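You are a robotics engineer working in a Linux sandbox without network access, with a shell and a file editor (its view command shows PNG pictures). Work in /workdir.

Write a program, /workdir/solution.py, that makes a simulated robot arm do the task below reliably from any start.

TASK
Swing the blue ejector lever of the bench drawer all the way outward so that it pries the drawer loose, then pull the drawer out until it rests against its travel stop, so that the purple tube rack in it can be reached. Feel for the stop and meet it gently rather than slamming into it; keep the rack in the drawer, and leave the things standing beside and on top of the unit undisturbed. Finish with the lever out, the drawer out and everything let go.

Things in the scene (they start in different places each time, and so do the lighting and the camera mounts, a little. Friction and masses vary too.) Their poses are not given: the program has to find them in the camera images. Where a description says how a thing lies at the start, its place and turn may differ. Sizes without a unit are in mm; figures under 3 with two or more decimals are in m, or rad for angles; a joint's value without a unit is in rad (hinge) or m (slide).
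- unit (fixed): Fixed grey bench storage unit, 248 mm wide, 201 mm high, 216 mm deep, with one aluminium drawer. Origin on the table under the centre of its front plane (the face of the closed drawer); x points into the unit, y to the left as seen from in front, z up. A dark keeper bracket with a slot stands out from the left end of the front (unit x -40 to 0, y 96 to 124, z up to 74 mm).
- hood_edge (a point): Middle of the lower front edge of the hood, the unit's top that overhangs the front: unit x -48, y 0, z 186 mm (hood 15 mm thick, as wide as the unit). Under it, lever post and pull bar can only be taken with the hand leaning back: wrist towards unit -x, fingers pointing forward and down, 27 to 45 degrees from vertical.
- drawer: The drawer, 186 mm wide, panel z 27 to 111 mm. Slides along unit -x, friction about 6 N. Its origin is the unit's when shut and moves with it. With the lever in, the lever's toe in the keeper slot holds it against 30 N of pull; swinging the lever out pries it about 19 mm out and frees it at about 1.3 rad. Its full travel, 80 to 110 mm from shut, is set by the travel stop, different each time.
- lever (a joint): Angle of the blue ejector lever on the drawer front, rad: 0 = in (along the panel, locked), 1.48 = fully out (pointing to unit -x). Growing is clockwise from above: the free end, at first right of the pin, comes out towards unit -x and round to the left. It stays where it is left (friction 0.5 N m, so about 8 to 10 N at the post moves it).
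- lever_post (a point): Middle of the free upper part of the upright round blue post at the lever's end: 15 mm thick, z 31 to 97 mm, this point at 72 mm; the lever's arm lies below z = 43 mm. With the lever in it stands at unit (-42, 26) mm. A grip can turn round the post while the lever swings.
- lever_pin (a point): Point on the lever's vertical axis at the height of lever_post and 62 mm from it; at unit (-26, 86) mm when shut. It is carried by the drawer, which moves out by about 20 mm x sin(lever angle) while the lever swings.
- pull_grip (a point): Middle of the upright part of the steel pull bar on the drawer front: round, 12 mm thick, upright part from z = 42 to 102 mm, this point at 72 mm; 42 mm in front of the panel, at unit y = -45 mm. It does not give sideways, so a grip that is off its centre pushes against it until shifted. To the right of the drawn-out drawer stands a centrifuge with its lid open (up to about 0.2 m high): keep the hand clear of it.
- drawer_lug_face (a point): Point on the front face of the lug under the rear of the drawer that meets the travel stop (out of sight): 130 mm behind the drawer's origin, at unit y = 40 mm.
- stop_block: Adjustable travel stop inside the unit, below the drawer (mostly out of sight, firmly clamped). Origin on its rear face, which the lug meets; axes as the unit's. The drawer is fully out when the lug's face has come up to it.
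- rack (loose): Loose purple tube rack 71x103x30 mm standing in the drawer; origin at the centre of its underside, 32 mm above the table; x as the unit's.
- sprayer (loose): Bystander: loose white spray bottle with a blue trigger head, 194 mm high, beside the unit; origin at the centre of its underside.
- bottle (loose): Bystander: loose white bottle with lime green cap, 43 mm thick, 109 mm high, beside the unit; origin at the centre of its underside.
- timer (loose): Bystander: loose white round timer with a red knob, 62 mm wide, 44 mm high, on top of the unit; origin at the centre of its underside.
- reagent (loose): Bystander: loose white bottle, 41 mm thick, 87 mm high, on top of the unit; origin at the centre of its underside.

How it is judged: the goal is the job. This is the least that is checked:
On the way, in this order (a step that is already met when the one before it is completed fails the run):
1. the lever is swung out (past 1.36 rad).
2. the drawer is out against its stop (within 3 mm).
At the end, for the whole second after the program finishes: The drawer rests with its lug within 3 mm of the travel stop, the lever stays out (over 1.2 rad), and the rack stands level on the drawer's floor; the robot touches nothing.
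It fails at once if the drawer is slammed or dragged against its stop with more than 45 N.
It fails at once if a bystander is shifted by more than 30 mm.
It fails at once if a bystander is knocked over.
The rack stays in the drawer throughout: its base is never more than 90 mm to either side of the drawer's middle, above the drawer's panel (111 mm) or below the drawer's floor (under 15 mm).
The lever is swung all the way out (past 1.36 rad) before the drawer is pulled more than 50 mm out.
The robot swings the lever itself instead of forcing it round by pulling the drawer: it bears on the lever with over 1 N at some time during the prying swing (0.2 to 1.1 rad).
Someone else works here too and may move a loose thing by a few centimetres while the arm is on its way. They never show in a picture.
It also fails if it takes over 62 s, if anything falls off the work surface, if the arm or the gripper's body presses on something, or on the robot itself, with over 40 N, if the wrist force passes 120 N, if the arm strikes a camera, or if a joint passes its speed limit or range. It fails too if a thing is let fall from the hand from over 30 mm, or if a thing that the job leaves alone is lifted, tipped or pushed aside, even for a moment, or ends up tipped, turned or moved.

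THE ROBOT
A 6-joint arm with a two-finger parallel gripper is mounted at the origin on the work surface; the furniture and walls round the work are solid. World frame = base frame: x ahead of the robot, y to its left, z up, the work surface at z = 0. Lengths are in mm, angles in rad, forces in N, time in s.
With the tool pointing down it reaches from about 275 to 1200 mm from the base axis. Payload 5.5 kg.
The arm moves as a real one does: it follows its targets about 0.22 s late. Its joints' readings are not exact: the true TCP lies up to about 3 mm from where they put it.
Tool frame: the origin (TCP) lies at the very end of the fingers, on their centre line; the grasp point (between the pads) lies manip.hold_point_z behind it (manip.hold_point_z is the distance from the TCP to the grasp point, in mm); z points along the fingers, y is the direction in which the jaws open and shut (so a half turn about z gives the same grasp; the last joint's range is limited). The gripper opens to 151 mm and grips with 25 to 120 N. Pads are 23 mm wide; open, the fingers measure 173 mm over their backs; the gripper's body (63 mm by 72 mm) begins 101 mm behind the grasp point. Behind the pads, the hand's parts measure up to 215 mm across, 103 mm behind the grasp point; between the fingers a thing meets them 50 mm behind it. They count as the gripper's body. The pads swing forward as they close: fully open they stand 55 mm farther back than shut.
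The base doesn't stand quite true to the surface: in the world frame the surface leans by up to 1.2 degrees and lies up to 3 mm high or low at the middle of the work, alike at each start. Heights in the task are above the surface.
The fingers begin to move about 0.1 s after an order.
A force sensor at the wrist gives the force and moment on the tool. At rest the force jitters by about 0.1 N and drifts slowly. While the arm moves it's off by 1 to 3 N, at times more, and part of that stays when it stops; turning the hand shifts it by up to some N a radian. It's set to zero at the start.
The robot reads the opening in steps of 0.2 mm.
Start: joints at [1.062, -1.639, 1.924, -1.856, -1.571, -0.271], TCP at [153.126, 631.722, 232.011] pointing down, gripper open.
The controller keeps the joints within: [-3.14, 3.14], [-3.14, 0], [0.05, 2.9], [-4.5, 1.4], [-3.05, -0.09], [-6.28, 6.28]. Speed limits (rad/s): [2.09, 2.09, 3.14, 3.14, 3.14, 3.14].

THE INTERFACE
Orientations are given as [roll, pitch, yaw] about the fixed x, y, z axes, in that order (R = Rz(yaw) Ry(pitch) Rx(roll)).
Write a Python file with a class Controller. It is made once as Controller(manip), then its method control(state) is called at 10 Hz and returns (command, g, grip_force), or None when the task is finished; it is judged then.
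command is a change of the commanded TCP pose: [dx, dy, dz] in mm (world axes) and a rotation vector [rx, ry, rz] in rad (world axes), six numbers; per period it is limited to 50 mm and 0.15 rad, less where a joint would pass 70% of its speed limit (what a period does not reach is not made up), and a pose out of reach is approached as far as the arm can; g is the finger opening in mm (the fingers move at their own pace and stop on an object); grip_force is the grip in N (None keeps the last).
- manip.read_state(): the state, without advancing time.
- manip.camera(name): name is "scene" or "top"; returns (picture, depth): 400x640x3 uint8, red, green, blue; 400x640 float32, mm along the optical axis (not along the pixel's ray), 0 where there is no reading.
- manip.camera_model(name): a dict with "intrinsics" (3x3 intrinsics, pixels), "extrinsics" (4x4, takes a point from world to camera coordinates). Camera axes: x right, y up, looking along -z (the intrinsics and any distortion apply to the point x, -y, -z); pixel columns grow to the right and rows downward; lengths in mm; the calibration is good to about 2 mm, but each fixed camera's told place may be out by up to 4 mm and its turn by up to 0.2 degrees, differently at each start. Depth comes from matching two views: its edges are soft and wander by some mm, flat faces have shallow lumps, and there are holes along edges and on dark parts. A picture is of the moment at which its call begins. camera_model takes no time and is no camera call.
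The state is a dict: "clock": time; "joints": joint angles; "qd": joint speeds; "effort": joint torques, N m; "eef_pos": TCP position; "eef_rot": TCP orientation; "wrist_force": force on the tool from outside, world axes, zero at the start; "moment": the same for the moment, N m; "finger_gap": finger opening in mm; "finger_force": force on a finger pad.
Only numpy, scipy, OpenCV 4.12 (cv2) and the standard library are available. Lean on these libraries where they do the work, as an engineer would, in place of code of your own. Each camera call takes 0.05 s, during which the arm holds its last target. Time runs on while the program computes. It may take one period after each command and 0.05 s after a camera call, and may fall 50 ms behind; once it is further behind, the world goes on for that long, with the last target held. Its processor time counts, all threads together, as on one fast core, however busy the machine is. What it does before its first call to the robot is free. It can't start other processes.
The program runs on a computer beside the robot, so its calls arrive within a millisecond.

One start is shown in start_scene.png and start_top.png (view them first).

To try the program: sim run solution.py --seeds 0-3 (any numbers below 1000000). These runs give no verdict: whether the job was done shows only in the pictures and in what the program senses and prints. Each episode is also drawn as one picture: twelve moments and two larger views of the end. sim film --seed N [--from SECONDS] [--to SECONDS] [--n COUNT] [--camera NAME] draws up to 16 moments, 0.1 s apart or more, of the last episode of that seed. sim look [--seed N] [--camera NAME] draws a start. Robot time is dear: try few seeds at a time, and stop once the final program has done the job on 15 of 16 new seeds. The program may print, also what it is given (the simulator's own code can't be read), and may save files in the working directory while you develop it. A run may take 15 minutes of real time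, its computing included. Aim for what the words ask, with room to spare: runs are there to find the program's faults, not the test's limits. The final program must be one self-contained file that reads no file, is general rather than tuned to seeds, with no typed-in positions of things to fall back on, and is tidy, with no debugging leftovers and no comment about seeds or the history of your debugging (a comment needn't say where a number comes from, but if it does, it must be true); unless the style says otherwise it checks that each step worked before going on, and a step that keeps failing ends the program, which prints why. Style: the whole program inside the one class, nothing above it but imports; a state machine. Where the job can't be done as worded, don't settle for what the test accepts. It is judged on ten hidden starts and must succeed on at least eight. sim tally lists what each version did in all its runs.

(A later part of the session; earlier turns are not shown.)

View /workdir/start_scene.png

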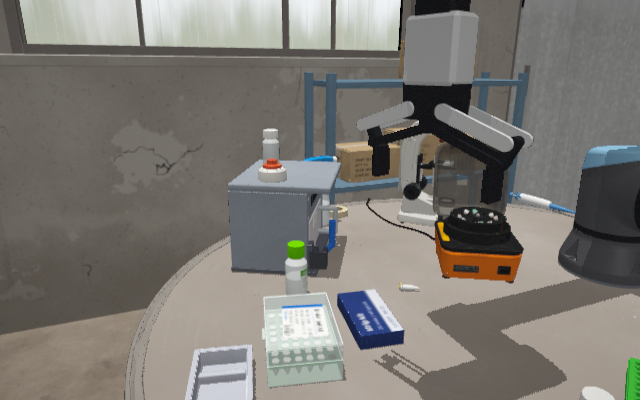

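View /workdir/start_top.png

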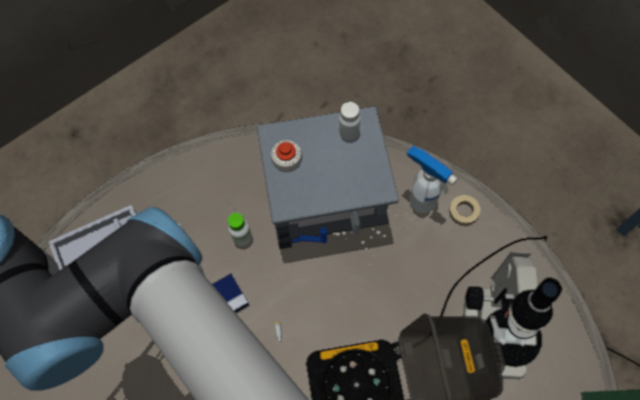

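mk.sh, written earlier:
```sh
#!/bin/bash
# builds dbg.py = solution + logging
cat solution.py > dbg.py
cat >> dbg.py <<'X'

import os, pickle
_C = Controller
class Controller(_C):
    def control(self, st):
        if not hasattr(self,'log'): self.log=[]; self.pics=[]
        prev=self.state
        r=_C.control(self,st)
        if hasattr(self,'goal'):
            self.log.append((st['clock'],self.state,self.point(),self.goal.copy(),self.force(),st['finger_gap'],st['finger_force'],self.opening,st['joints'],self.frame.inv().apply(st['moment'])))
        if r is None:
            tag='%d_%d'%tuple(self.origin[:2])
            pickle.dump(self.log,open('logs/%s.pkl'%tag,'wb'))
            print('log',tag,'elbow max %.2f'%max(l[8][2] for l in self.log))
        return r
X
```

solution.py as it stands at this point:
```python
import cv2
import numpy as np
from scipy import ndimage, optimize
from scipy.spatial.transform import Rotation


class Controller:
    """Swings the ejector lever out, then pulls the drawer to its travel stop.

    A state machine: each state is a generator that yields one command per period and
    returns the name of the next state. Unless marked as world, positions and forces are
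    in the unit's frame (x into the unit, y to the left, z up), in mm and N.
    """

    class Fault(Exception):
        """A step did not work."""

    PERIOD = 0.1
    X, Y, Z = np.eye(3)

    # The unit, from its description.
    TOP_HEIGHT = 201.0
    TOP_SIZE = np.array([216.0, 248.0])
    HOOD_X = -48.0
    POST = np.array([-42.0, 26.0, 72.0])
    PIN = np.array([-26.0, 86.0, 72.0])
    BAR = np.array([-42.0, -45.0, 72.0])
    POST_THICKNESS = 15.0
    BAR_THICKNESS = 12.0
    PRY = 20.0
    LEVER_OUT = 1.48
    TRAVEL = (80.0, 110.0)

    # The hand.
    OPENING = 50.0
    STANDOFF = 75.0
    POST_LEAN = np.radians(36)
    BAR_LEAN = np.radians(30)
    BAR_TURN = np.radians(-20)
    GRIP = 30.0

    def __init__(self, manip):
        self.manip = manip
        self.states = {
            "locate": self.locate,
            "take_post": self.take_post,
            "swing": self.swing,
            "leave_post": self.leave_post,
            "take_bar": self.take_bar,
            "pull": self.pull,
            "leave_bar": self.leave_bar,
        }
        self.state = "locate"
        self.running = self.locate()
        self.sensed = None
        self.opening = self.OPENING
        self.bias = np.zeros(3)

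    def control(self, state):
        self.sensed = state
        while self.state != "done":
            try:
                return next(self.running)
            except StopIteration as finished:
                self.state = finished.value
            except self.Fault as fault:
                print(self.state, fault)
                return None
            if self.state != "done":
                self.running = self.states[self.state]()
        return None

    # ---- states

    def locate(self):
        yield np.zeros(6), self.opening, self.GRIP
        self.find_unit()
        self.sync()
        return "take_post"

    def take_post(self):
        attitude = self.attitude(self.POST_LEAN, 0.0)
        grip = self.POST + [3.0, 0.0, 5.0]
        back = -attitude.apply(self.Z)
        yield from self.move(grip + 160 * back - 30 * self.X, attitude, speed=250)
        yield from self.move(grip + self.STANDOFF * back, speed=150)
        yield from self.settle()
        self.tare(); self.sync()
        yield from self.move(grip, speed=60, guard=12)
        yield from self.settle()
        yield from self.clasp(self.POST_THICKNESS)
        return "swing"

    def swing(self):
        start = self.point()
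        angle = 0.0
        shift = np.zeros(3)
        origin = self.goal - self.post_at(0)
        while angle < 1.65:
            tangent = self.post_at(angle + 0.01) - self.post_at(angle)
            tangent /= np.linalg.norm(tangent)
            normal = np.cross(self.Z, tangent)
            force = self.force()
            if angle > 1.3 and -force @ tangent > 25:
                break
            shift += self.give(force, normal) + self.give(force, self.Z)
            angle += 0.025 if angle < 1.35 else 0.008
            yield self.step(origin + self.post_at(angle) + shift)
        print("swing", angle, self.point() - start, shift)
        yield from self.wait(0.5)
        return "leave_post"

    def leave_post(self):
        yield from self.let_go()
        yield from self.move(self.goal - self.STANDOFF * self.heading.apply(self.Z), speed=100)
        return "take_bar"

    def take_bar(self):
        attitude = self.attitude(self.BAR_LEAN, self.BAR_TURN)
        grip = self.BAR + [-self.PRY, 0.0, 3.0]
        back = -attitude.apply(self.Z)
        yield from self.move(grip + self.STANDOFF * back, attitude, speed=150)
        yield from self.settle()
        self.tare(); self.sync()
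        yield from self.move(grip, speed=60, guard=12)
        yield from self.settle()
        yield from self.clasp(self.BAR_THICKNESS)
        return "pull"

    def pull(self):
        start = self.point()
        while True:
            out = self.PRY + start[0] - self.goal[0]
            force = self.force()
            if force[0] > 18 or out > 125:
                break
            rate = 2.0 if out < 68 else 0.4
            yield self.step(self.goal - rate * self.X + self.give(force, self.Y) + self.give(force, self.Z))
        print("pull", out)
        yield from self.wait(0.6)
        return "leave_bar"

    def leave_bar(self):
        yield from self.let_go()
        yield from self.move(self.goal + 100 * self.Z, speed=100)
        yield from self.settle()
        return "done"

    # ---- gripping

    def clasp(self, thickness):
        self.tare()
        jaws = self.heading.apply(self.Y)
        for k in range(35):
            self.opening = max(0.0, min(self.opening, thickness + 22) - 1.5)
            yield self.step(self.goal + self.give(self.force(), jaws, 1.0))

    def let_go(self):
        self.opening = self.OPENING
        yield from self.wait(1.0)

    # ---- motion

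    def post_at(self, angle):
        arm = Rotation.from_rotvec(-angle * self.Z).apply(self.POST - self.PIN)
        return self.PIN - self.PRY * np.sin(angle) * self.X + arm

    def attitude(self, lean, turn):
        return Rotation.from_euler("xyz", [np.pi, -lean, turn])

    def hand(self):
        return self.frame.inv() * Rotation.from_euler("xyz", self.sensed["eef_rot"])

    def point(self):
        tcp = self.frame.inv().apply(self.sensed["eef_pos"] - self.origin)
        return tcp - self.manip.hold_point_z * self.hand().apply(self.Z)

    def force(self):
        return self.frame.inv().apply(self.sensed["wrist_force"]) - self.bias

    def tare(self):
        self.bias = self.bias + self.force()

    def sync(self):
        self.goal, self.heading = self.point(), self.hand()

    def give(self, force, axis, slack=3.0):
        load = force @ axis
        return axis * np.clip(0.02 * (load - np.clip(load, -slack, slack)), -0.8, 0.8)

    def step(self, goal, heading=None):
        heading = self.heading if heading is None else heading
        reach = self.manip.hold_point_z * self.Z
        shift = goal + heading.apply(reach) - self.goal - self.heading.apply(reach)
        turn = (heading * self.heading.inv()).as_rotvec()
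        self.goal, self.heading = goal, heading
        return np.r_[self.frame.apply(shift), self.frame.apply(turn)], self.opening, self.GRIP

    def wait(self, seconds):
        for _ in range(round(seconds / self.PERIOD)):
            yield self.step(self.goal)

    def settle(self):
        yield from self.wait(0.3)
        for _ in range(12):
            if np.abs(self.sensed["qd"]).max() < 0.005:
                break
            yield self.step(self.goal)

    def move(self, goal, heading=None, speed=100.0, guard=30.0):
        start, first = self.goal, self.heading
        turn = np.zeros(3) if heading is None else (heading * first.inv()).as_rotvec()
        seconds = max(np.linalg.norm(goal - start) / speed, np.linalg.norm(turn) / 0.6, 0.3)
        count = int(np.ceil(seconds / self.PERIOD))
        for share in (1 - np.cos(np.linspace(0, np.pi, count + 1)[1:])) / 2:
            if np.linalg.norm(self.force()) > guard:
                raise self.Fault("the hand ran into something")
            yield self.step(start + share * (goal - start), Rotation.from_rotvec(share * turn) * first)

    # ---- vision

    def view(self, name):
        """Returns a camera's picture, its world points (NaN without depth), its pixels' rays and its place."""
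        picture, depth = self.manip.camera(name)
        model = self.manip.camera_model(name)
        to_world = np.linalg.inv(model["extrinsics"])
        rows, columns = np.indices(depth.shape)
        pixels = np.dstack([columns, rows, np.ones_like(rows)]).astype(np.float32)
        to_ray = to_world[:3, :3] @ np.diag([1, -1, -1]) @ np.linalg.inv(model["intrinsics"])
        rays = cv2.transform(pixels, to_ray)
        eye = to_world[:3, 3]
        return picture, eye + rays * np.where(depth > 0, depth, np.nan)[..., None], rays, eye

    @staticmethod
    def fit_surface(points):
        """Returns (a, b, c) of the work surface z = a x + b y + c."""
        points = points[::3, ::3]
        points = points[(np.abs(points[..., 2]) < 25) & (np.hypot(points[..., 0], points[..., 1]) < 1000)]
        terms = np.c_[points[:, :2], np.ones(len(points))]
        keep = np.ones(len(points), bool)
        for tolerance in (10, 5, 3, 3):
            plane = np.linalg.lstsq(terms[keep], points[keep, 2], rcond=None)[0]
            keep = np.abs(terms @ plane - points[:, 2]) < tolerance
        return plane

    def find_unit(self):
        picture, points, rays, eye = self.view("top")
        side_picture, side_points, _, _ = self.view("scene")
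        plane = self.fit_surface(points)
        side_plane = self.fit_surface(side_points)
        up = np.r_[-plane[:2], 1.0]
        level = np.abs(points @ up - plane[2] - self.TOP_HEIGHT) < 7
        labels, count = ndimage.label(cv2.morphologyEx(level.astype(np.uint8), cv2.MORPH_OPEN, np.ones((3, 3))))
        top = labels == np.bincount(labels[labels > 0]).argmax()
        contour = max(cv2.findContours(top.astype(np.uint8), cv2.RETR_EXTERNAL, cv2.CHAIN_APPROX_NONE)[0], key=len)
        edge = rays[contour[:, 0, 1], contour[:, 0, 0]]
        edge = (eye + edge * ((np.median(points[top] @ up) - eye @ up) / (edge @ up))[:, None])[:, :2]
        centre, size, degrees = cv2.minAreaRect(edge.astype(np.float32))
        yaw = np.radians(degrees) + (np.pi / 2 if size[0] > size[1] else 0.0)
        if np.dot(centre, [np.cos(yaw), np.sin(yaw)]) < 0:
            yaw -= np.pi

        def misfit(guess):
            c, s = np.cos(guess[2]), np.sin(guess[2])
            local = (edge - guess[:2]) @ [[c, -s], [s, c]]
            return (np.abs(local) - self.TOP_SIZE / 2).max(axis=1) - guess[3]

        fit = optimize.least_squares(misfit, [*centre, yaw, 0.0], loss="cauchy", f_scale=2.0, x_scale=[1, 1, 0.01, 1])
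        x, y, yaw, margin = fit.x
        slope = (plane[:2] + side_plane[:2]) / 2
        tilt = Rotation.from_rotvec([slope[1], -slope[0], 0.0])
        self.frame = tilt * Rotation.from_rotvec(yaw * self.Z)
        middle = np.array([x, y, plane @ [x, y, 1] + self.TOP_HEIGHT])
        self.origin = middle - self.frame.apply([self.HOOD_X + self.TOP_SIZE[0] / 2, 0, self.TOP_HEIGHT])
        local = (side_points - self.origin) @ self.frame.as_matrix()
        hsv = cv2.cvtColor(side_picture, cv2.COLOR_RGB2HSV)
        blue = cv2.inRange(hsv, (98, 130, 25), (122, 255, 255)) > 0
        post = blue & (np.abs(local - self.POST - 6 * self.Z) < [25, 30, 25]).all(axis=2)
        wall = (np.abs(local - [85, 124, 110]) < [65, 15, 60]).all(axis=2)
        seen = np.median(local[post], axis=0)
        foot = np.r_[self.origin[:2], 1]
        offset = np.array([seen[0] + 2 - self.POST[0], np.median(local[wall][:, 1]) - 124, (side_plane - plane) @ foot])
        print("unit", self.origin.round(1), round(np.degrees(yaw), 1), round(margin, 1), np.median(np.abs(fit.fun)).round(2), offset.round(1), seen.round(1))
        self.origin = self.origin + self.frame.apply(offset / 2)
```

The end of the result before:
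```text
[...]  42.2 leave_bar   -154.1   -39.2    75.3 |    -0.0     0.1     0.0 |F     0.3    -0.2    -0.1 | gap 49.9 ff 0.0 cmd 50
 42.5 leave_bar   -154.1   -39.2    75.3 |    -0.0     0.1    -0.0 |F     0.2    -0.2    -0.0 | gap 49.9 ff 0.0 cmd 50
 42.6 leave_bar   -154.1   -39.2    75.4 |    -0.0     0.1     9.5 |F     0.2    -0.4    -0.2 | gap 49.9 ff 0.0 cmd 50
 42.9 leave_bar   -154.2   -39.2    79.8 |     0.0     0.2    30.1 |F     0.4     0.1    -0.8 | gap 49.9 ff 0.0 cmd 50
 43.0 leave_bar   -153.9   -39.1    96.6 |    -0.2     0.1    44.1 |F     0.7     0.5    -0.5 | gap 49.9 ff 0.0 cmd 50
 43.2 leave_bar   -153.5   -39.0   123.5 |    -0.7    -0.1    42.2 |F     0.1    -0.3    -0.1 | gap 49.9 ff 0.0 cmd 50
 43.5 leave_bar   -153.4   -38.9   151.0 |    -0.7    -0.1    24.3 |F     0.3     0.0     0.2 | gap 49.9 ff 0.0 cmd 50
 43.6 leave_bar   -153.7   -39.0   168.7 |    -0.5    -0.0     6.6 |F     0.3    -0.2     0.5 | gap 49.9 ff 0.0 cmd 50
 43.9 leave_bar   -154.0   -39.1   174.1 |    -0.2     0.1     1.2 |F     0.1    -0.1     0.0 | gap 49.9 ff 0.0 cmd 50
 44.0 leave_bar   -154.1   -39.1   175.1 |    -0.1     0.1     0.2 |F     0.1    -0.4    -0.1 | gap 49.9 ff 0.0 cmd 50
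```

```bash
cd /workdir; cat > kin.py <<'E'
import numpy as np
def elbow(o,yaw,p,t,psi):
    c,s=np.cos(yaw),np.sin(yaw);g=np.array([o[0]+c*p[0]-s*p[1],o[1]+s*p[0]+c*p[1],p[2]])
    z=np.array([np.sin(t)*np.cos(yaw+psi),np.sin(t)*np.sin(yaw+psi),-np.cos(t)])
    w=g-381.3*z;r=np.hypot(*w[:2])
    if r<174.2:return 9,r,0
    q1=np.arctan2(w[1],w[0])-np.arcsin(174.15/r);n=np.array([-np.sin(q1),np.cos(q1),0]);e=np.array([np.cos(q1),np.sin(q1),0])
    a=np.cross(n,z);a/=np.linalg.norm(a);a*=np.sign(a@e)
    w1=w-119.85*a;d=np.hypot(w1@e,w1[2]-180.7)
    return np.arccos(max(-1,(d*d-612.7**2-571.55**2)/(2*612.7*571.55))),r,d
R=np.radians
for o,y in(((514,332),12),((497,407),13),((521,291),14),((490,353),17),((486,329),26),((466,350),19.5),((465,300),20),((465,300),32),((500,330),33)):
    print(o,y,' | '.join('%.2f r%3d d%3d'%elbow(o,R(y),p,R(t),R(ps)) for p,t,ps in(((-152,-45,75),30,-20),((-152,-45,75),30,-40),((-152,-45,75),12,-20),((-112,-45,75),30,-20),((-110,100,77),36,0),((-154,100,137),36,0),((-97,-32,140),30,-20))))
E
python3 kin.py; sim film --seed 0 --from 23 --to 25 --n 2 --camera scene
```

```text
(514, 332) 12 2.72 r338 d251 | 2.61 r402 d313 | 2.56 r399 d343 | 2.68 r368 d276 | 2.65 r396 d291 | 2.63 r372 d303 | 2.57 r387 d336
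(497, 407) 13 2.64 r390 d298 | 2.52 r456 d365 | 2.50 r439 d377 | 2.59 r417 d322 | 2.55 r454 d347 | 2.53 r432 d356 | 2.49 r436 d378
(521, 291) 14 2.78 r301 d218 | 2.68 r363 d276 | 2.59 r375 d324 | 2.73 r335 d246 | 2.72 r352 d248 | 2.70 r323 d262 | 2.62 r354 d309
(490, 353) 17 2.74 r322 d236 | 2.64 r385 d297 | 2.57 r387 d334 | 2.70 r353 d262 | 2.68 r378 d273 | 2.66 r352 d286 | 2.59 r373 d324
(486, 329) 26 2.82 r270 d194 | 2.74 r325 d240 | 2.61 r360 d313 | 2.77 r307 d222 | 2.80 r307 d205 | 2.77 r273 d224 | 2.66 r326 d287
(466, 350) 19.5 2.78 r297 d216 | 2.68 r360 d275 | 2.60 r364 d317 | 2.74 r328 d241 | 2.72 r352 d249 | 2.69 r327 d266 | 2.62 r348 d305
(465, 300) 20 2.84 r252 d183 | 2.75 r313 d234 | 2.65 r330 d292 | 2.80 r286 d206 | 2.81 r303 d202 | 2.76 r275 d227 | 2.68 r306 d274
(465, 300) 32 2.86 r223 d172 | 2.82 r269 d194 | 2.65 r326 d290 | 2.83 r263 d190 | 2.89 r244 d155 | 2.81 r205 d199 | 2.71 r280 d257
(500, 330) 33 2.82 r269 d194 | 2.76 r311 d227 | 2.59 r372 d322 | 2.77 r308 d223 | 2.83 r284 d186 | 2.79 r244 d210 | 2.66 r325 d286
picture: /workdir/pics/part_0_0.png
```

```bash
cd /workdir; cat > solution.py <<'E'
from collections import Counter, deque

import cv2
import numpy as np
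from scipy import ndimage, optimize
from scipy.spatial.transform import Rotation


class Controller:
    """Swings the ejector lever out, then pulls the drawer to its travel stop.

    A state machine:

        locate -> take_post -> swing -> check_lever -> take_bar -> pull -> check_drawer -> done

    Each state is a generator that yields one command per period and returns the name of the
    next state. A state whose check fails raises Fault. The machine then passes through
    back_off and tries again, or ends if the same state has failed too often.

    Unless marked as world, positions and forces are in the unit's frame (x into the unit,
    y to the left, z up), in mm and N. The hand's position is that of its grasp point.
    """

    class Fault(Exception):
        """A step did not work."""

    PERIOD = 0.1
    ATTEMPTS = 3
    RETRY_FROM = {
        "locate": "locate",
        "take_post": "take_post",
        "swing": "find_post",
        "find_post": "find_post",
        "check_lever": "find_post",
        "take_bar": "check_lever",
        "pull": "check_lever",
        "check_drawer": "check_lever",
    }
    X, Y, Z = np.eye(3)

    # The unit's dimensions.
    TOP_HEIGHT = 201.0
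    TOP_SIZE = np.array([216.0, 248.0])
    HOOD_X = -48.0
    POST = np.array([-42.0, 26.0, 72.0])
    PIN = np.array([-26.0, 86.0, 72.0])
    BAR = np.array([-42.0, -45.0, 72.0])
    POST_THICKNESS = 15.0
    BAR_THICKNESS = 12.0
    PRY = 20.0
    LEVER_OUT = 1.48
    MIN_TRAVEL, MAX_TRAVEL = 80.0, 110.0

    # The grasps. The hand leans back to clear the hood, and its wrist is turned to the left,
    # away from the centrifuge and from the robot's own shoulder.
    POST_ATTITUDE = Rotation.from_euler("xyz", [180, -36, -10], degrees=True)
    BAR_ATTITUDE = Rotation.from_euler("xyz", [180, -30, -22], degrees=True)
    POST_HOLD = np.array([5.0, 0.0, 5.0])  # deep, to leave room for rolling; above the lever's arm
    POST_ROLL = 5.0  # mm per rad of swing that the post rolls towards the finger tips
    OPENING = 50.0
    STANDOFF = 75.0
    GRIP = 30.0
    PAD_GIVE = 2.0  # the opening reads this much less than the thickness of what is held
    JAW_STIFFNESS = 10.0  # N/mm, sideways on the fingers

    # Speeds, mm/s, and forces, N.
    SWING_SPEED = 20.0
    LEVER_CREEP = 6.0
    PULL_SPEED = 20.0
    DRAWER_CREEP = 2.5
    STOP_TOUCH = 3.0  # rise over the running friction that marks a stop
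    STOP_PRESS = 7.0  # rise that a real stop must bear without giving way
    BUMP = 15.0
    JAM = 40.0

    def __init__(self, manip):
        self.manip = manip
        self.state = "locate"
        self.running = self.locate()
        self.faults = Counter()
        self.sensed = None
        self.frame, self.origin = Rotation.identity(), np.zeros(3)  # the unit's pose in the world
        self.goal = self.heading = None  # the commanded pose of the hand
        self.opening = self.OPENING
        self.force_zero = np.zeros(3)  # world
        self.sight_error = np.zeros(3)  # where the scene camera puts the post, less where it is
        self.engaged = False  # whether the fingers are down at the post or the bar
        self.lever = 0.0  # the lever's angle
        self.drawer = 0.0  # how far the drawer is out

    def control(self, state):
        self.sensed = state
        while True:
            try:
                return next(self.running)
            except StopIteration as finished:
                if finished.value == "done":
                    return None
                self.state = finished.value
                self.running = getattr(self, self.state)()
            except self.Fault as fault:
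                self.faults[self.state] += 1
                if self.state == "back_off" or self.faults[self.state] >= self.ATTEMPTS:
                    print(f"Giving up in {self.state}: {fault}")
                    if self.state == "back_off":
                        return None
                    then = "done"
                else:
                    print(f"Trying again after {self.state}: {fault}")
                    then = self.RETRY_FROM[self.state]
                self.state, self.running = "back_off", self.back_off(then)

    # ---------------------------------------------------------------- states

    def locate(self):
        """Finds the unit while the arm still stands at its start, out of the cameras' way."""
        yield np.zeros(6), self.opening, self.GRIP
        self.find_unit()
        self.sync()
        return "take_post"

    def take_post(self):
        hold = self.post_at(self.lever) + self.POST_HOLD
        if self.point()[1] > self.TOP_SIZE[1]:
            # Coming from beside the unit: swing in high and well in front of the hood.
            clear = hold - 2 * self.STANDOFF * self.POST_ATTITUDE.apply(self.Z) - 30 * self.X
            yield from self.move(clear, self.POST_ATTITUDE, speed=250)
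        yield from self.reach(hold, self.POST_ATTITUDE)
        yield from self.clasp(self.POST_THICKNESS)
        return "swing"

    def swing(self):
        """Leads the post along its arc, then feels for the end of the lever's swing."""
        jaws = self.heading.apply(self.Y)
        along_pads = np.cross(jaws, self.Z)
        start, first = self.point(), self.lever

        def arc(angle):
            return self.post_at(angle) - self.POST_ROLL * angle * along_pads

        angle, last = first, self.LEVER_OUT - 0.12
        while angle < last:
            self.check_hold(self.POST_THICKNESS)
            rate = np.linalg.norm(arc(angle + 0.01) - arc(angle)) / 0.01
            ahead = min(angle + self.SWING_SPEED * self.PERIOD / rate, last)
            advance = arc(ahead) - arc(angle)
            across = np.cross(self.Z, self.post_at(ahead) - self.post_at(angle))
            across /= np.linalg.norm(across)
            yield self.step(self.goal + advance + self.give(across, self.Z))
            angle = ahead
        yield from self.feel_stop(jaws, self.LEVER_CREEP, 20.0, self.POST_THICKNESS)

        # The post cannot slip across the jaws, so their travel that way tells the lever's angle.
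        short = (self.post_at(self.LEVER_OUT) - self.post_at(first) - (self.point() - start)) @ jaws
        print("short", round(short, 1))
        if short > 4.0:
            raise self.Fault(f"the lever stopped {short:.0f} mm short of fully out")
        yield from self.withdraw()
        return "check_lever"

    def find_post(self):
        """Reads the angle of a lever left part of the way out."""
        yield from self.settle()
        post = self.see_post()
        angles = np.linspace(0, self.LEVER_OUT, 75)
        self.lever = min(angles, key=lambda angle: np.linalg.norm((self.post_at(angle) - post)[:2]))
        if np.linalg.norm((self.post_at(self.lever) - post)[:2]) > 15:
            raise self.Fault("the lever's post is not on its arc")
        return "take_post"

    def check_lever(self):
        """Confirms by sight that the lever is out, and measures how far out the drawer is."""
        yield from self.settle()
        self.drawer = self.see_drawer()
        print("drawer", round(self.drawer, 1))
        return "take_bar"

    def take_bar(self):
        yield from self.reach(self.BAR - self.drawer * self.X, self.BAR_ATTITUDE)
        yield from self.clasp(self.BAR_THICKNESS)
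        return "pull"

    def pull(self):
        """Pulls briskly to short of the nearest place the stop can be, then feels for it."""
        shut = self.point()[0] + self.drawer
        creep_from = shut - (self.MIN_TRAVEL - 7.0)
        while self.goal[0] > creep_from + 0.01:
            self.check_hold(self.BAR_THICKNESS, limit=25.0)
            advance = min(self.PULL_SPEED * self.PERIOD, self.goal[0] - creep_from)
            yield self.step(self.goal - advance * self.X + self.give(self.Y, self.Z))
        distance = self.goal[0] - (shut - self.MAX_TRAVEL - 10.0)
        yield from self.feel_stop(-self.X, self.DRAWER_CREEP, distance, self.BAR_THICKNESS)
        self.drawer = shut - self.point()[0]
        print("travel", round(self.drawer, 1))
        if self.drawer < self.MIN_TRAVEL - 6.0:
            raise self.Fault(f"the drawer stuck {self.drawer:.0f} mm out")
        yield from self.withdraw()
        return "check_drawer"

    def check_drawer(self):
        """Confirms that the drawer stayed where it was let go and that the hand is free."""
        yield from self.settle()
        seen = self.see_drawer()
        print("seen", round(seen, 1))
        if abs(seen - self.drawer) > 8.0:
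            raise self.Fault(f"the drawer is {seen:.0f} mm out, not {self.drawer:.0f} mm")
        if np.linalg.norm(self.force()) > self.BUMP / 2:
            raise self.Fault("the hand still touches something")
        print(f"Done: the lever is out and the drawer is at its stop, {self.drawer:.0f} mm out.")
        return "done"

    def back_off(self, then):
        """Takes the load off the hand and gets it clear after a fault."""
        if self.goal is not None:
            yield self.step(self.point())
            yield from self.withdraw()
        return then

    # ---------------------------------------------------------------- gripping and feeling

    def reach(self, hold, attitude):
        """Brings the open fingers round an upright, coming in along their own axis."""
        yield from self.move(hold - self.STANDOFF * attitude.apply(self.Z), attitude, speed=150)
        yield from self.settle()
        self.tare()
        self.sync()
        self.engaged = True
        yield from self.move(hold, speed=60)
        yield from self.settle()
        if np.linalg.norm(self.force()) > self.BUMP / 2:
            raise self.Fault("the open fingers press on something")

    def clasp(self, thickness):
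        """Closes on an upright that does not give, shifting the hand until it is centred on it."""
        self.tare()
        jaws = self.heading.apply(self.Y)
        held = thickness - self.PAD_GIVE
        start = self.goal
        while self.opening > held:
            load = self.force() @ jaws
            if abs(load) > 2.5:
                # One pad touches: the upright is off centre by half of the play that is left.
                yield self.step(self.goal)
                play = max(self.sensed["finger_gap"] - thickness, 0.0)
                shift = np.sign(load) * play / 2 + self.force() @ jaws / self.JAW_STIFFNESS
                yield self.step(self.goal + shift * jaws)
                yield from self.wait(0.4)
            self.opening -= 2.0
            yield self.step(self.goal)
        self.opening = 0.0
        for _ in range(8):
            yield self.step(self.goal + self.give(jaws, gain=0.03, slack=1.0))
        print("clasp", round((self.goal - start) @ jaws, 1), self.force().round(1))
        self.check_hold(thickness)

    def check_hold(self, thickness, limit=JAM):
        gap = self.sensed["finger_gap"]
        if abs(gap - (thickness - self.PAD_GIVE)) > 4.0 or self.sensed["finger_force"] < self.GRIP / 3:
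            raise self.Fault(f"no proper grip, the fingers are {gap:.1f} mm apart")
        if np.linalg.norm(self.force()) > limit:
            raise self.Fault(f"it jams, with {np.linalg.norm(self.force()):.0f} N on the hand")

    def feel_stop(self, direction, speed, distance, thickness):
        """Creeps on until the resistance rises over the running friction and does not give way."""
        sideways = np.cross(self.Z, direction)
        end = self.goal @ direction + distance
        recent = deque([-self.force() @ direction], maxlen=15)
        while self.goal @ direction < end:
            self.check_hold(thickness)
            resistance, friction = -self.force() @ direction, np.median(recent)
            recent.append(resistance)
            if resistance > friction + self.STOP_TOUCH:
                # The arm trails its target, so the lead is taken back before it turns into force.
                yield self.step(self.goal - 0.3 * speed * direction)
                if (yield from self.press(direction, friction)):
                    return
            yield self.step(self.goal + speed * self.PERIOD * direction + self.give(sideways, self.Z))
        raise self.Fault("no stop was felt")

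    def press(self, direction, friction):
        """Leans lightly on what was touched. Returns whether it stands firm."""
        start = self.point() @ direction
        firm = 0
        for _ in range(25):
            rise = -self.force() @ direction - friction
            firm = firm + 1 if rise > self.STOP_TOUCH else 0
            if firm >= 5:
                return True
            if self.point() @ direction > start + 2.0:
                break
            yield self.step(self.goal + np.clip(0.015 * (self.STOP_PRESS - rise), -0.4, 0.15) * direction)
        return False

    def withdraw(self):
        """Opens the fingers and draws them back until they are above post and bar."""
        self.opening = self.OPENING
        yield from self.wait(0.3)
        for _ in range(15):
            if self.sensed["finger_gap"] > self.OPENING - 3:
                break
            yield self.step(self.goal)
        else:
            raise self.Fault("the fingers do not open")
        if self.engaged:
            # Once the hand is out from under the hood it can rise straight up.
            in_the_open = self.goal[0] < self.HOOD_X - 65 and self.goal[1] < 0
            away = 1.2 * self.Z if in_the_open else -self.heading.apply(self.Z)
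            self.engaged = False
            yield from self.move(self.goal + self.STANDOFF * away, guard=self.JAM)

    # ---------------------------------------------------------------- geometry and motion

    def post_at(self, angle):
        """Where the post stands at a lever angle, with the drawer pried out that far."""
        arm = Rotation.from_rotvec(-angle * self.Z).apply(self.POST - self.PIN)
        return self.PIN - self.PRY * np.sin(angle) * self.X + arm

    def hand(self):
        return self.frame.inv() * Rotation.from_euler("xyz", self.sensed["eef_rot"])

    def point(self):
        tcp = self.frame.inv().apply(self.sensed["eef_pos"] - self.origin)
        return tcp - self.manip.hold_point_z * self.hand().apply(self.Z)

    def force(self):
        return self.frame.inv().apply(self.sensed["wrist_force"] - self.force_zero)

    def tare(self):
        self.force_zero = np.array(self.sensed["wrist_force"])

    def sync(self):
        """Takes the measured pose as the commanded one; for an arm that is free and at rest."""
        self.goal, self.heading = self.point(), self.hand()

    def give(self, *axes, gain=0.012, slack=3.0):
        """The shift for one period that yields to the force along some axes."""
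        axes = np.array(axes)
        loads = axes @ self.force()
        return np.clip(gain * (loads - np.clip(loads, -slack, slack)), -0.8, 0.8) @ axes

    def step(self, goal, heading=None):
        """The command that takes the commanded pose to a new one."""
        heading = self.heading if heading is None else heading
        to_tcp = self.manip.hold_point_z * self.Z
        shift = goal + heading.apply(to_tcp) - self.goal - self.heading.apply(to_tcp)
        turn = (heading * self.heading.inv()).as_rotvec()
        self.goal, self.heading = goal, heading
        return np.r_[self.frame.apply(shift), self.frame.apply(turn)], self.opening, self.GRIP

    def wait(self, seconds):
        for _ in range(round(seconds / self.PERIOD)):
            yield self.step(self.goal)

    def settle(self):
        yield from self.wait(0.3)
        for _ in range(12):
            if np.abs(self.sensed["qd"]).max() < 0.005:
                break
            yield self.step(self.goal)

    def move(self, goal, heading=None, speed=100.0, guard=BUMP):
        """A straight move through free space that starts and ends smoothly."""
        start, first = self.goal, self.heading
        turn = np.zeros(3) if heading is None else (heading * first.inv()).as_rotvec()
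        seconds = max(np.linalg.norm(goal - start) / speed, np.linalg.norm(turn) / 0.6)
        count = int(np.ceil(seconds / self.PERIOD))
        for share in (1 - np.cos(np.linspace(0, np.pi, count + 1)[1:])) / 2:
            if np.linalg.norm(self.force()) > guard:
                raise self.Fault("the hand ran into something")
            yield self.step(start + share * (goal - start), Rotation.from_rotvec(share * turn) * first)

    # ---------------------------------------------------------------- vision

    def view(self, name):
        """Returns a picture, its world points (NaN without depth), its rays and the camera's place."""
        picture, depth = self.manip.camera(name)
        model = self.manip.camera_model(name)
        to_world = np.linalg.inv(model["extrinsics"])
        to_ray = to_world[:3, :3] @ np.diag([1, -1, -1]) @ np.linalg.inv(model["intrinsics"])
        rows, columns = np.indices(depth.shape, dtype=np.float32)
        rays = cv2.transform(np.dstack([columns, rows, np.ones_like(rows)]), to_ray)
        eye = to_world[:3, 3]
        return picture, eye + rays * np.where(depth > 0, depth, np.nan)[..., None], rays, eye

    def fit_surface(self, points):
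        """Returns (a, b, c) of the work surface, z = a x + b y + c in the world."""
        points = points[::3, ::3]
        points = points[(np.abs(points[..., 2]) < 25) & (np.hypot(points[..., 0], points[..., 1]) < 1000)]
        if len(points) < 300:
            raise self.Fault("the work surface is not in view")
        terms = np.c_[points[:, :2], np.ones(len(points))]
        keep = np.ones(len(points), bool)
        for tolerance in (10, 5, 3, 3):
            plane = np.linalg.lstsq(terms[keep], points[keep, 2], rcond=None)[0]
            keep = np.abs(terms @ plane - points[:, 2]) < tolerance
        return plane

    def fit_top(self, points, rays, eye, plane):
        """Fits a rectangle to the outline of the unit's top. Returns its world x, y and yaw."""
        up = np.r_[-plane[:2], 1.0]
        level = (np.abs(points @ up - plane[2] - self.TOP_HEIGHT) < 7).astype(np.uint8)
        labels, count = ndimage.label(cv2.morphologyEx(level, cv2.MORPH_OPEN, np.ones((3, 3))))
        if count == 0:
            raise self.Fault("nothing in view is as high as the unit")
        top = labels == np.bincount(labels[labels > 0]).argmax()
        contours, _ = cv2.findContours(top.astype(np.uint8), cv2.RETR_EXTERNAL, cv2.CHAIN_APPROX_NONE)
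        columns, rows = max(contours, key=len)[:, 0].T
        # Depth is poor along edges, so the outline's rays are cut with the plane of the top.
        ranges = (np.median(points[top] @ up) - eye @ up) / (rays[rows, columns] @ up)
        outline = (eye + rays[rows, columns] * ranges[:, None])[:, :2]

        centre, size, degrees = cv2.minAreaRect(outline.astype(np.float32))
        yaw = np.radians(degrees) + (np.pi / 2 if size[0] > size[1] else 0.0)
        if np.dot(centre, [np.cos(yaw), np.sin(yaw)]) < 0:
            yaw -= np.pi  # the front faces the robot

        def misfit(guess):
            x, y, turn, margin = guess
            local = (outline - [x, y]) @ Rotation.from_rotvec(turn * self.Z).as_matrix()[:2, :2]
            return (np.abs(local) - self.TOP_SIZE / 2).max(axis=1) - margin

        fit = optimize.least_squares(misfit, [*centre, yaw, 0.0], loss="cauchy", f_scale=2.0,
                                     x_scale=[1, 1, 0.01, 1])
        if np.median(np.abs(fit.fun)) > 4 or abs(fit.x[3]) > 12:
            raise self.Fault("the unit's top was not recognised")
        return fit.x[:3]

    def find_unit(self):
        """Finds the unit's pose from above, then averages in the scene camera's view of it."""
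        _, points, rays, eye = self.view("top")
        plane = self.fit_surface(points)
        x, y, yaw = self.fit_top(points, rays, eye, plane)
        picture, points, _, _ = self.view("scene")
        side_plane = self.fit_surface(points)

        slope = (plane[:2] + side_plane[:2]) / 2
        self.frame = Rotation.from_rotvec([slope[1], -slope[0], 0.0]) * Rotation.from_rotvec(yaw * self.Z)
        middle = np.array([x, y, plane @ [x, y, 1] + self.TOP_HEIGHT])
        self.origin = middle - self.frame.apply([self.HOOD_X + self.TOP_SIZE[0] / 2, 0, self.TOP_HEIGHT])

        local = self.to_unit(points)
        post = self.find_blue_post(picture, local)
        wall = local[(np.abs(local - [85, self.TOP_SIZE[1] / 2, 110]) < [65, 20, 60]).all(axis=2)]
        if len(wall) < 200 or np.linalg.norm((post - self.POST)[:2]) > 25:
            raise self.Fault("the two cameras disagree about the unit")
        difference = np.array([post[0] + 2.0 - self.POST[0],  # it is the post's near side that is seen
                               np.median(wall[:, 1]) - self.TOP_SIZE[1] / 2,
                               (side_plane - plane) @ [*self.origin[:2], 1]])
        print("unit", self.origin.round(1), round(np.degrees(yaw), 1), difference.round(1), post.round(1))
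        self.origin = self.origin + self.frame.apply(difference / 2)
        self.sight_error = post - difference / 2 - self.POST

    def to_unit(self, points):
        return (points - self.origin) @ self.frame.as_matrix()

    def find_blue_post(self, picture, local):
        """The middle of the blue points in the space that the post's free part can be in."""
        blue = cv2.inRange(cv2.cvtColor(picture, cv2.COLOR_RGB2HSV), (98, 120, 20), (124, 255, 255))
        points = local[blue > 0]
        points = points[((points > [-240, -5, 55]) & (points < [-15, 135, 105])).all(axis=1)]
        if len(points) < 15:
            raise self.Fault("the lever's post is not in view")
        return np.median(points, axis=0)

    def see_post(self):
        picture, points, _, _ = self.view("scene")
        return self.find_blue_post(picture, self.to_unit(points)) - self.sight_error

    def see_drawer(self):
        """Checks that the lever is out. Returns how far out the drawer is, going by the post."""
        miss = self.post_at(self.LEVER_OUT) - self.see_post()
        print("miss", miss.round(1))
        if miss[1] > 14:
            raise self.Fault("the lever is not out")
        return self.PRY + miss[0]
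E
sed -i 's/if hasattr(self,.goal.):/if self.goal is not None:/' mk.sh; ./mk.sh; sim run dbg.py --seeds 0-2
```

```text
seed 0: stopped at 62.00 s: out of time (62.0 s)
  peaks (forces smoothed over 0.04 s; joint_speed as a share of its limit): {'wrist_N': 43.25, 'joint_speed': 0.24}
  printed:
    unit [514.4 333.7   5.9] 11.8 [ -1.4  -1.4 -10.1] [-45.4  27.3  70.4]
    clasp -2.7 [-6.6  1.9  6.2]
    Trying again after swing: it jams, with 41 N on the hand
    clasp -2.9 [-7.7  2.1  7. ]
    Trying again after swing: it jams, with 42 N on the hand
    clasp -3.5 [-8.7  2.2  7.5]
    short -10.3
    miss [-2.4 10.   2.4]
    drawer 17.6
    clasp -4.9 [-5.9  3.2  6.9]
    travel 106.9
    miss [81.2 20.4 15.5]
    Trying again after check_drawer: the lever is not out
    miss [81.7 23.9 14.7]
    Trying again after check_lever: the lever is not out
    Trying again after find_post: the lever's post is not on its arc
seed 1: ran (61.1 s)
  peaks (forces smoothed over 0.04 s; joint_speed as a share of its limit): {'wrist_N': 41.73, 'joint_speed': 0.21}
  printed:
    unit [513.  428.8  -5.1] 14.7 [ 6.6 -7.5 -1.9] [-37.4  23.4  76.8]
    clasp 0.1 [-5.  -0.1  4.9]
    Trying again after swing: it jams, with 41 N on the hand
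    clasp -1.0 [-7.2  1.3  6.9]
    Trying again after swing: it jams, with 41 N on the hand
    clasp -1.6 [-6.9  2.1  6.3]
    short -10.0
    miss [-3.6  8.9  2.9]
    drawer 16.4
    clasp -1.0 [-5.7  3.4  7.2]
    travel 99.8
    miss [-55.3  51.5  15.9]
    Trying again after check_drawer: the lever is not out
    miss [-56.6  54.   16.5]
    Trying again after check_lever: the lever is not out
    Trying again after find_post: the lever's post is not on its arc
    Trying again after find_post: the lever's post is not on its arc
    Giving up in find_post: the lever's post is not on its arc
    log 517_425 elbow max 2.60
seed 2: stopped at 62.00 s: out of time (62.0 s)
  peaks (forces smoothed over 0.04 s; joint_speed as a share of its limit): {'wrist_N': 58.26, 'joint_speed': 0.26}
  printed:
    unit [517.8 290.5   3.3] 14.1 [ 0.5  3.7 -9.4] [-43.5  34.   70.6]
    clasp 1.4 [-7.2  0.3  7. ]
    Trying again after swing: it jams, with 41 N on the hand
    clasp 0.3 [-7.5  0.5  6.8]
    Trying again after swing: it jams, with 42 N on the hand
    clasp -0.2 [-10.3   2.6   9.1]
    short -9.9
    miss [-3.3 10.3  0.3]
    drawer 16.7
    clasp -0.0 [-4.7  2.2  6. ]
    travel 99.6
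    miss [-55.8  67.9  16.8]
    Trying again after check_drawer: the lever is not out
    miss [-51.1  65.7  17.3]
    Trying again after check_lever: the lever is not out
    Trying again after take_post: the hand ran into something
seed 0 drawn, picture: /workdir/pics/film_12_0.png
seed 1 drawn, picture: /workdir/pics/film_12_1.png
seed 2 drawn, picture: /workdir/pics/film_12_2.png
3 run
```

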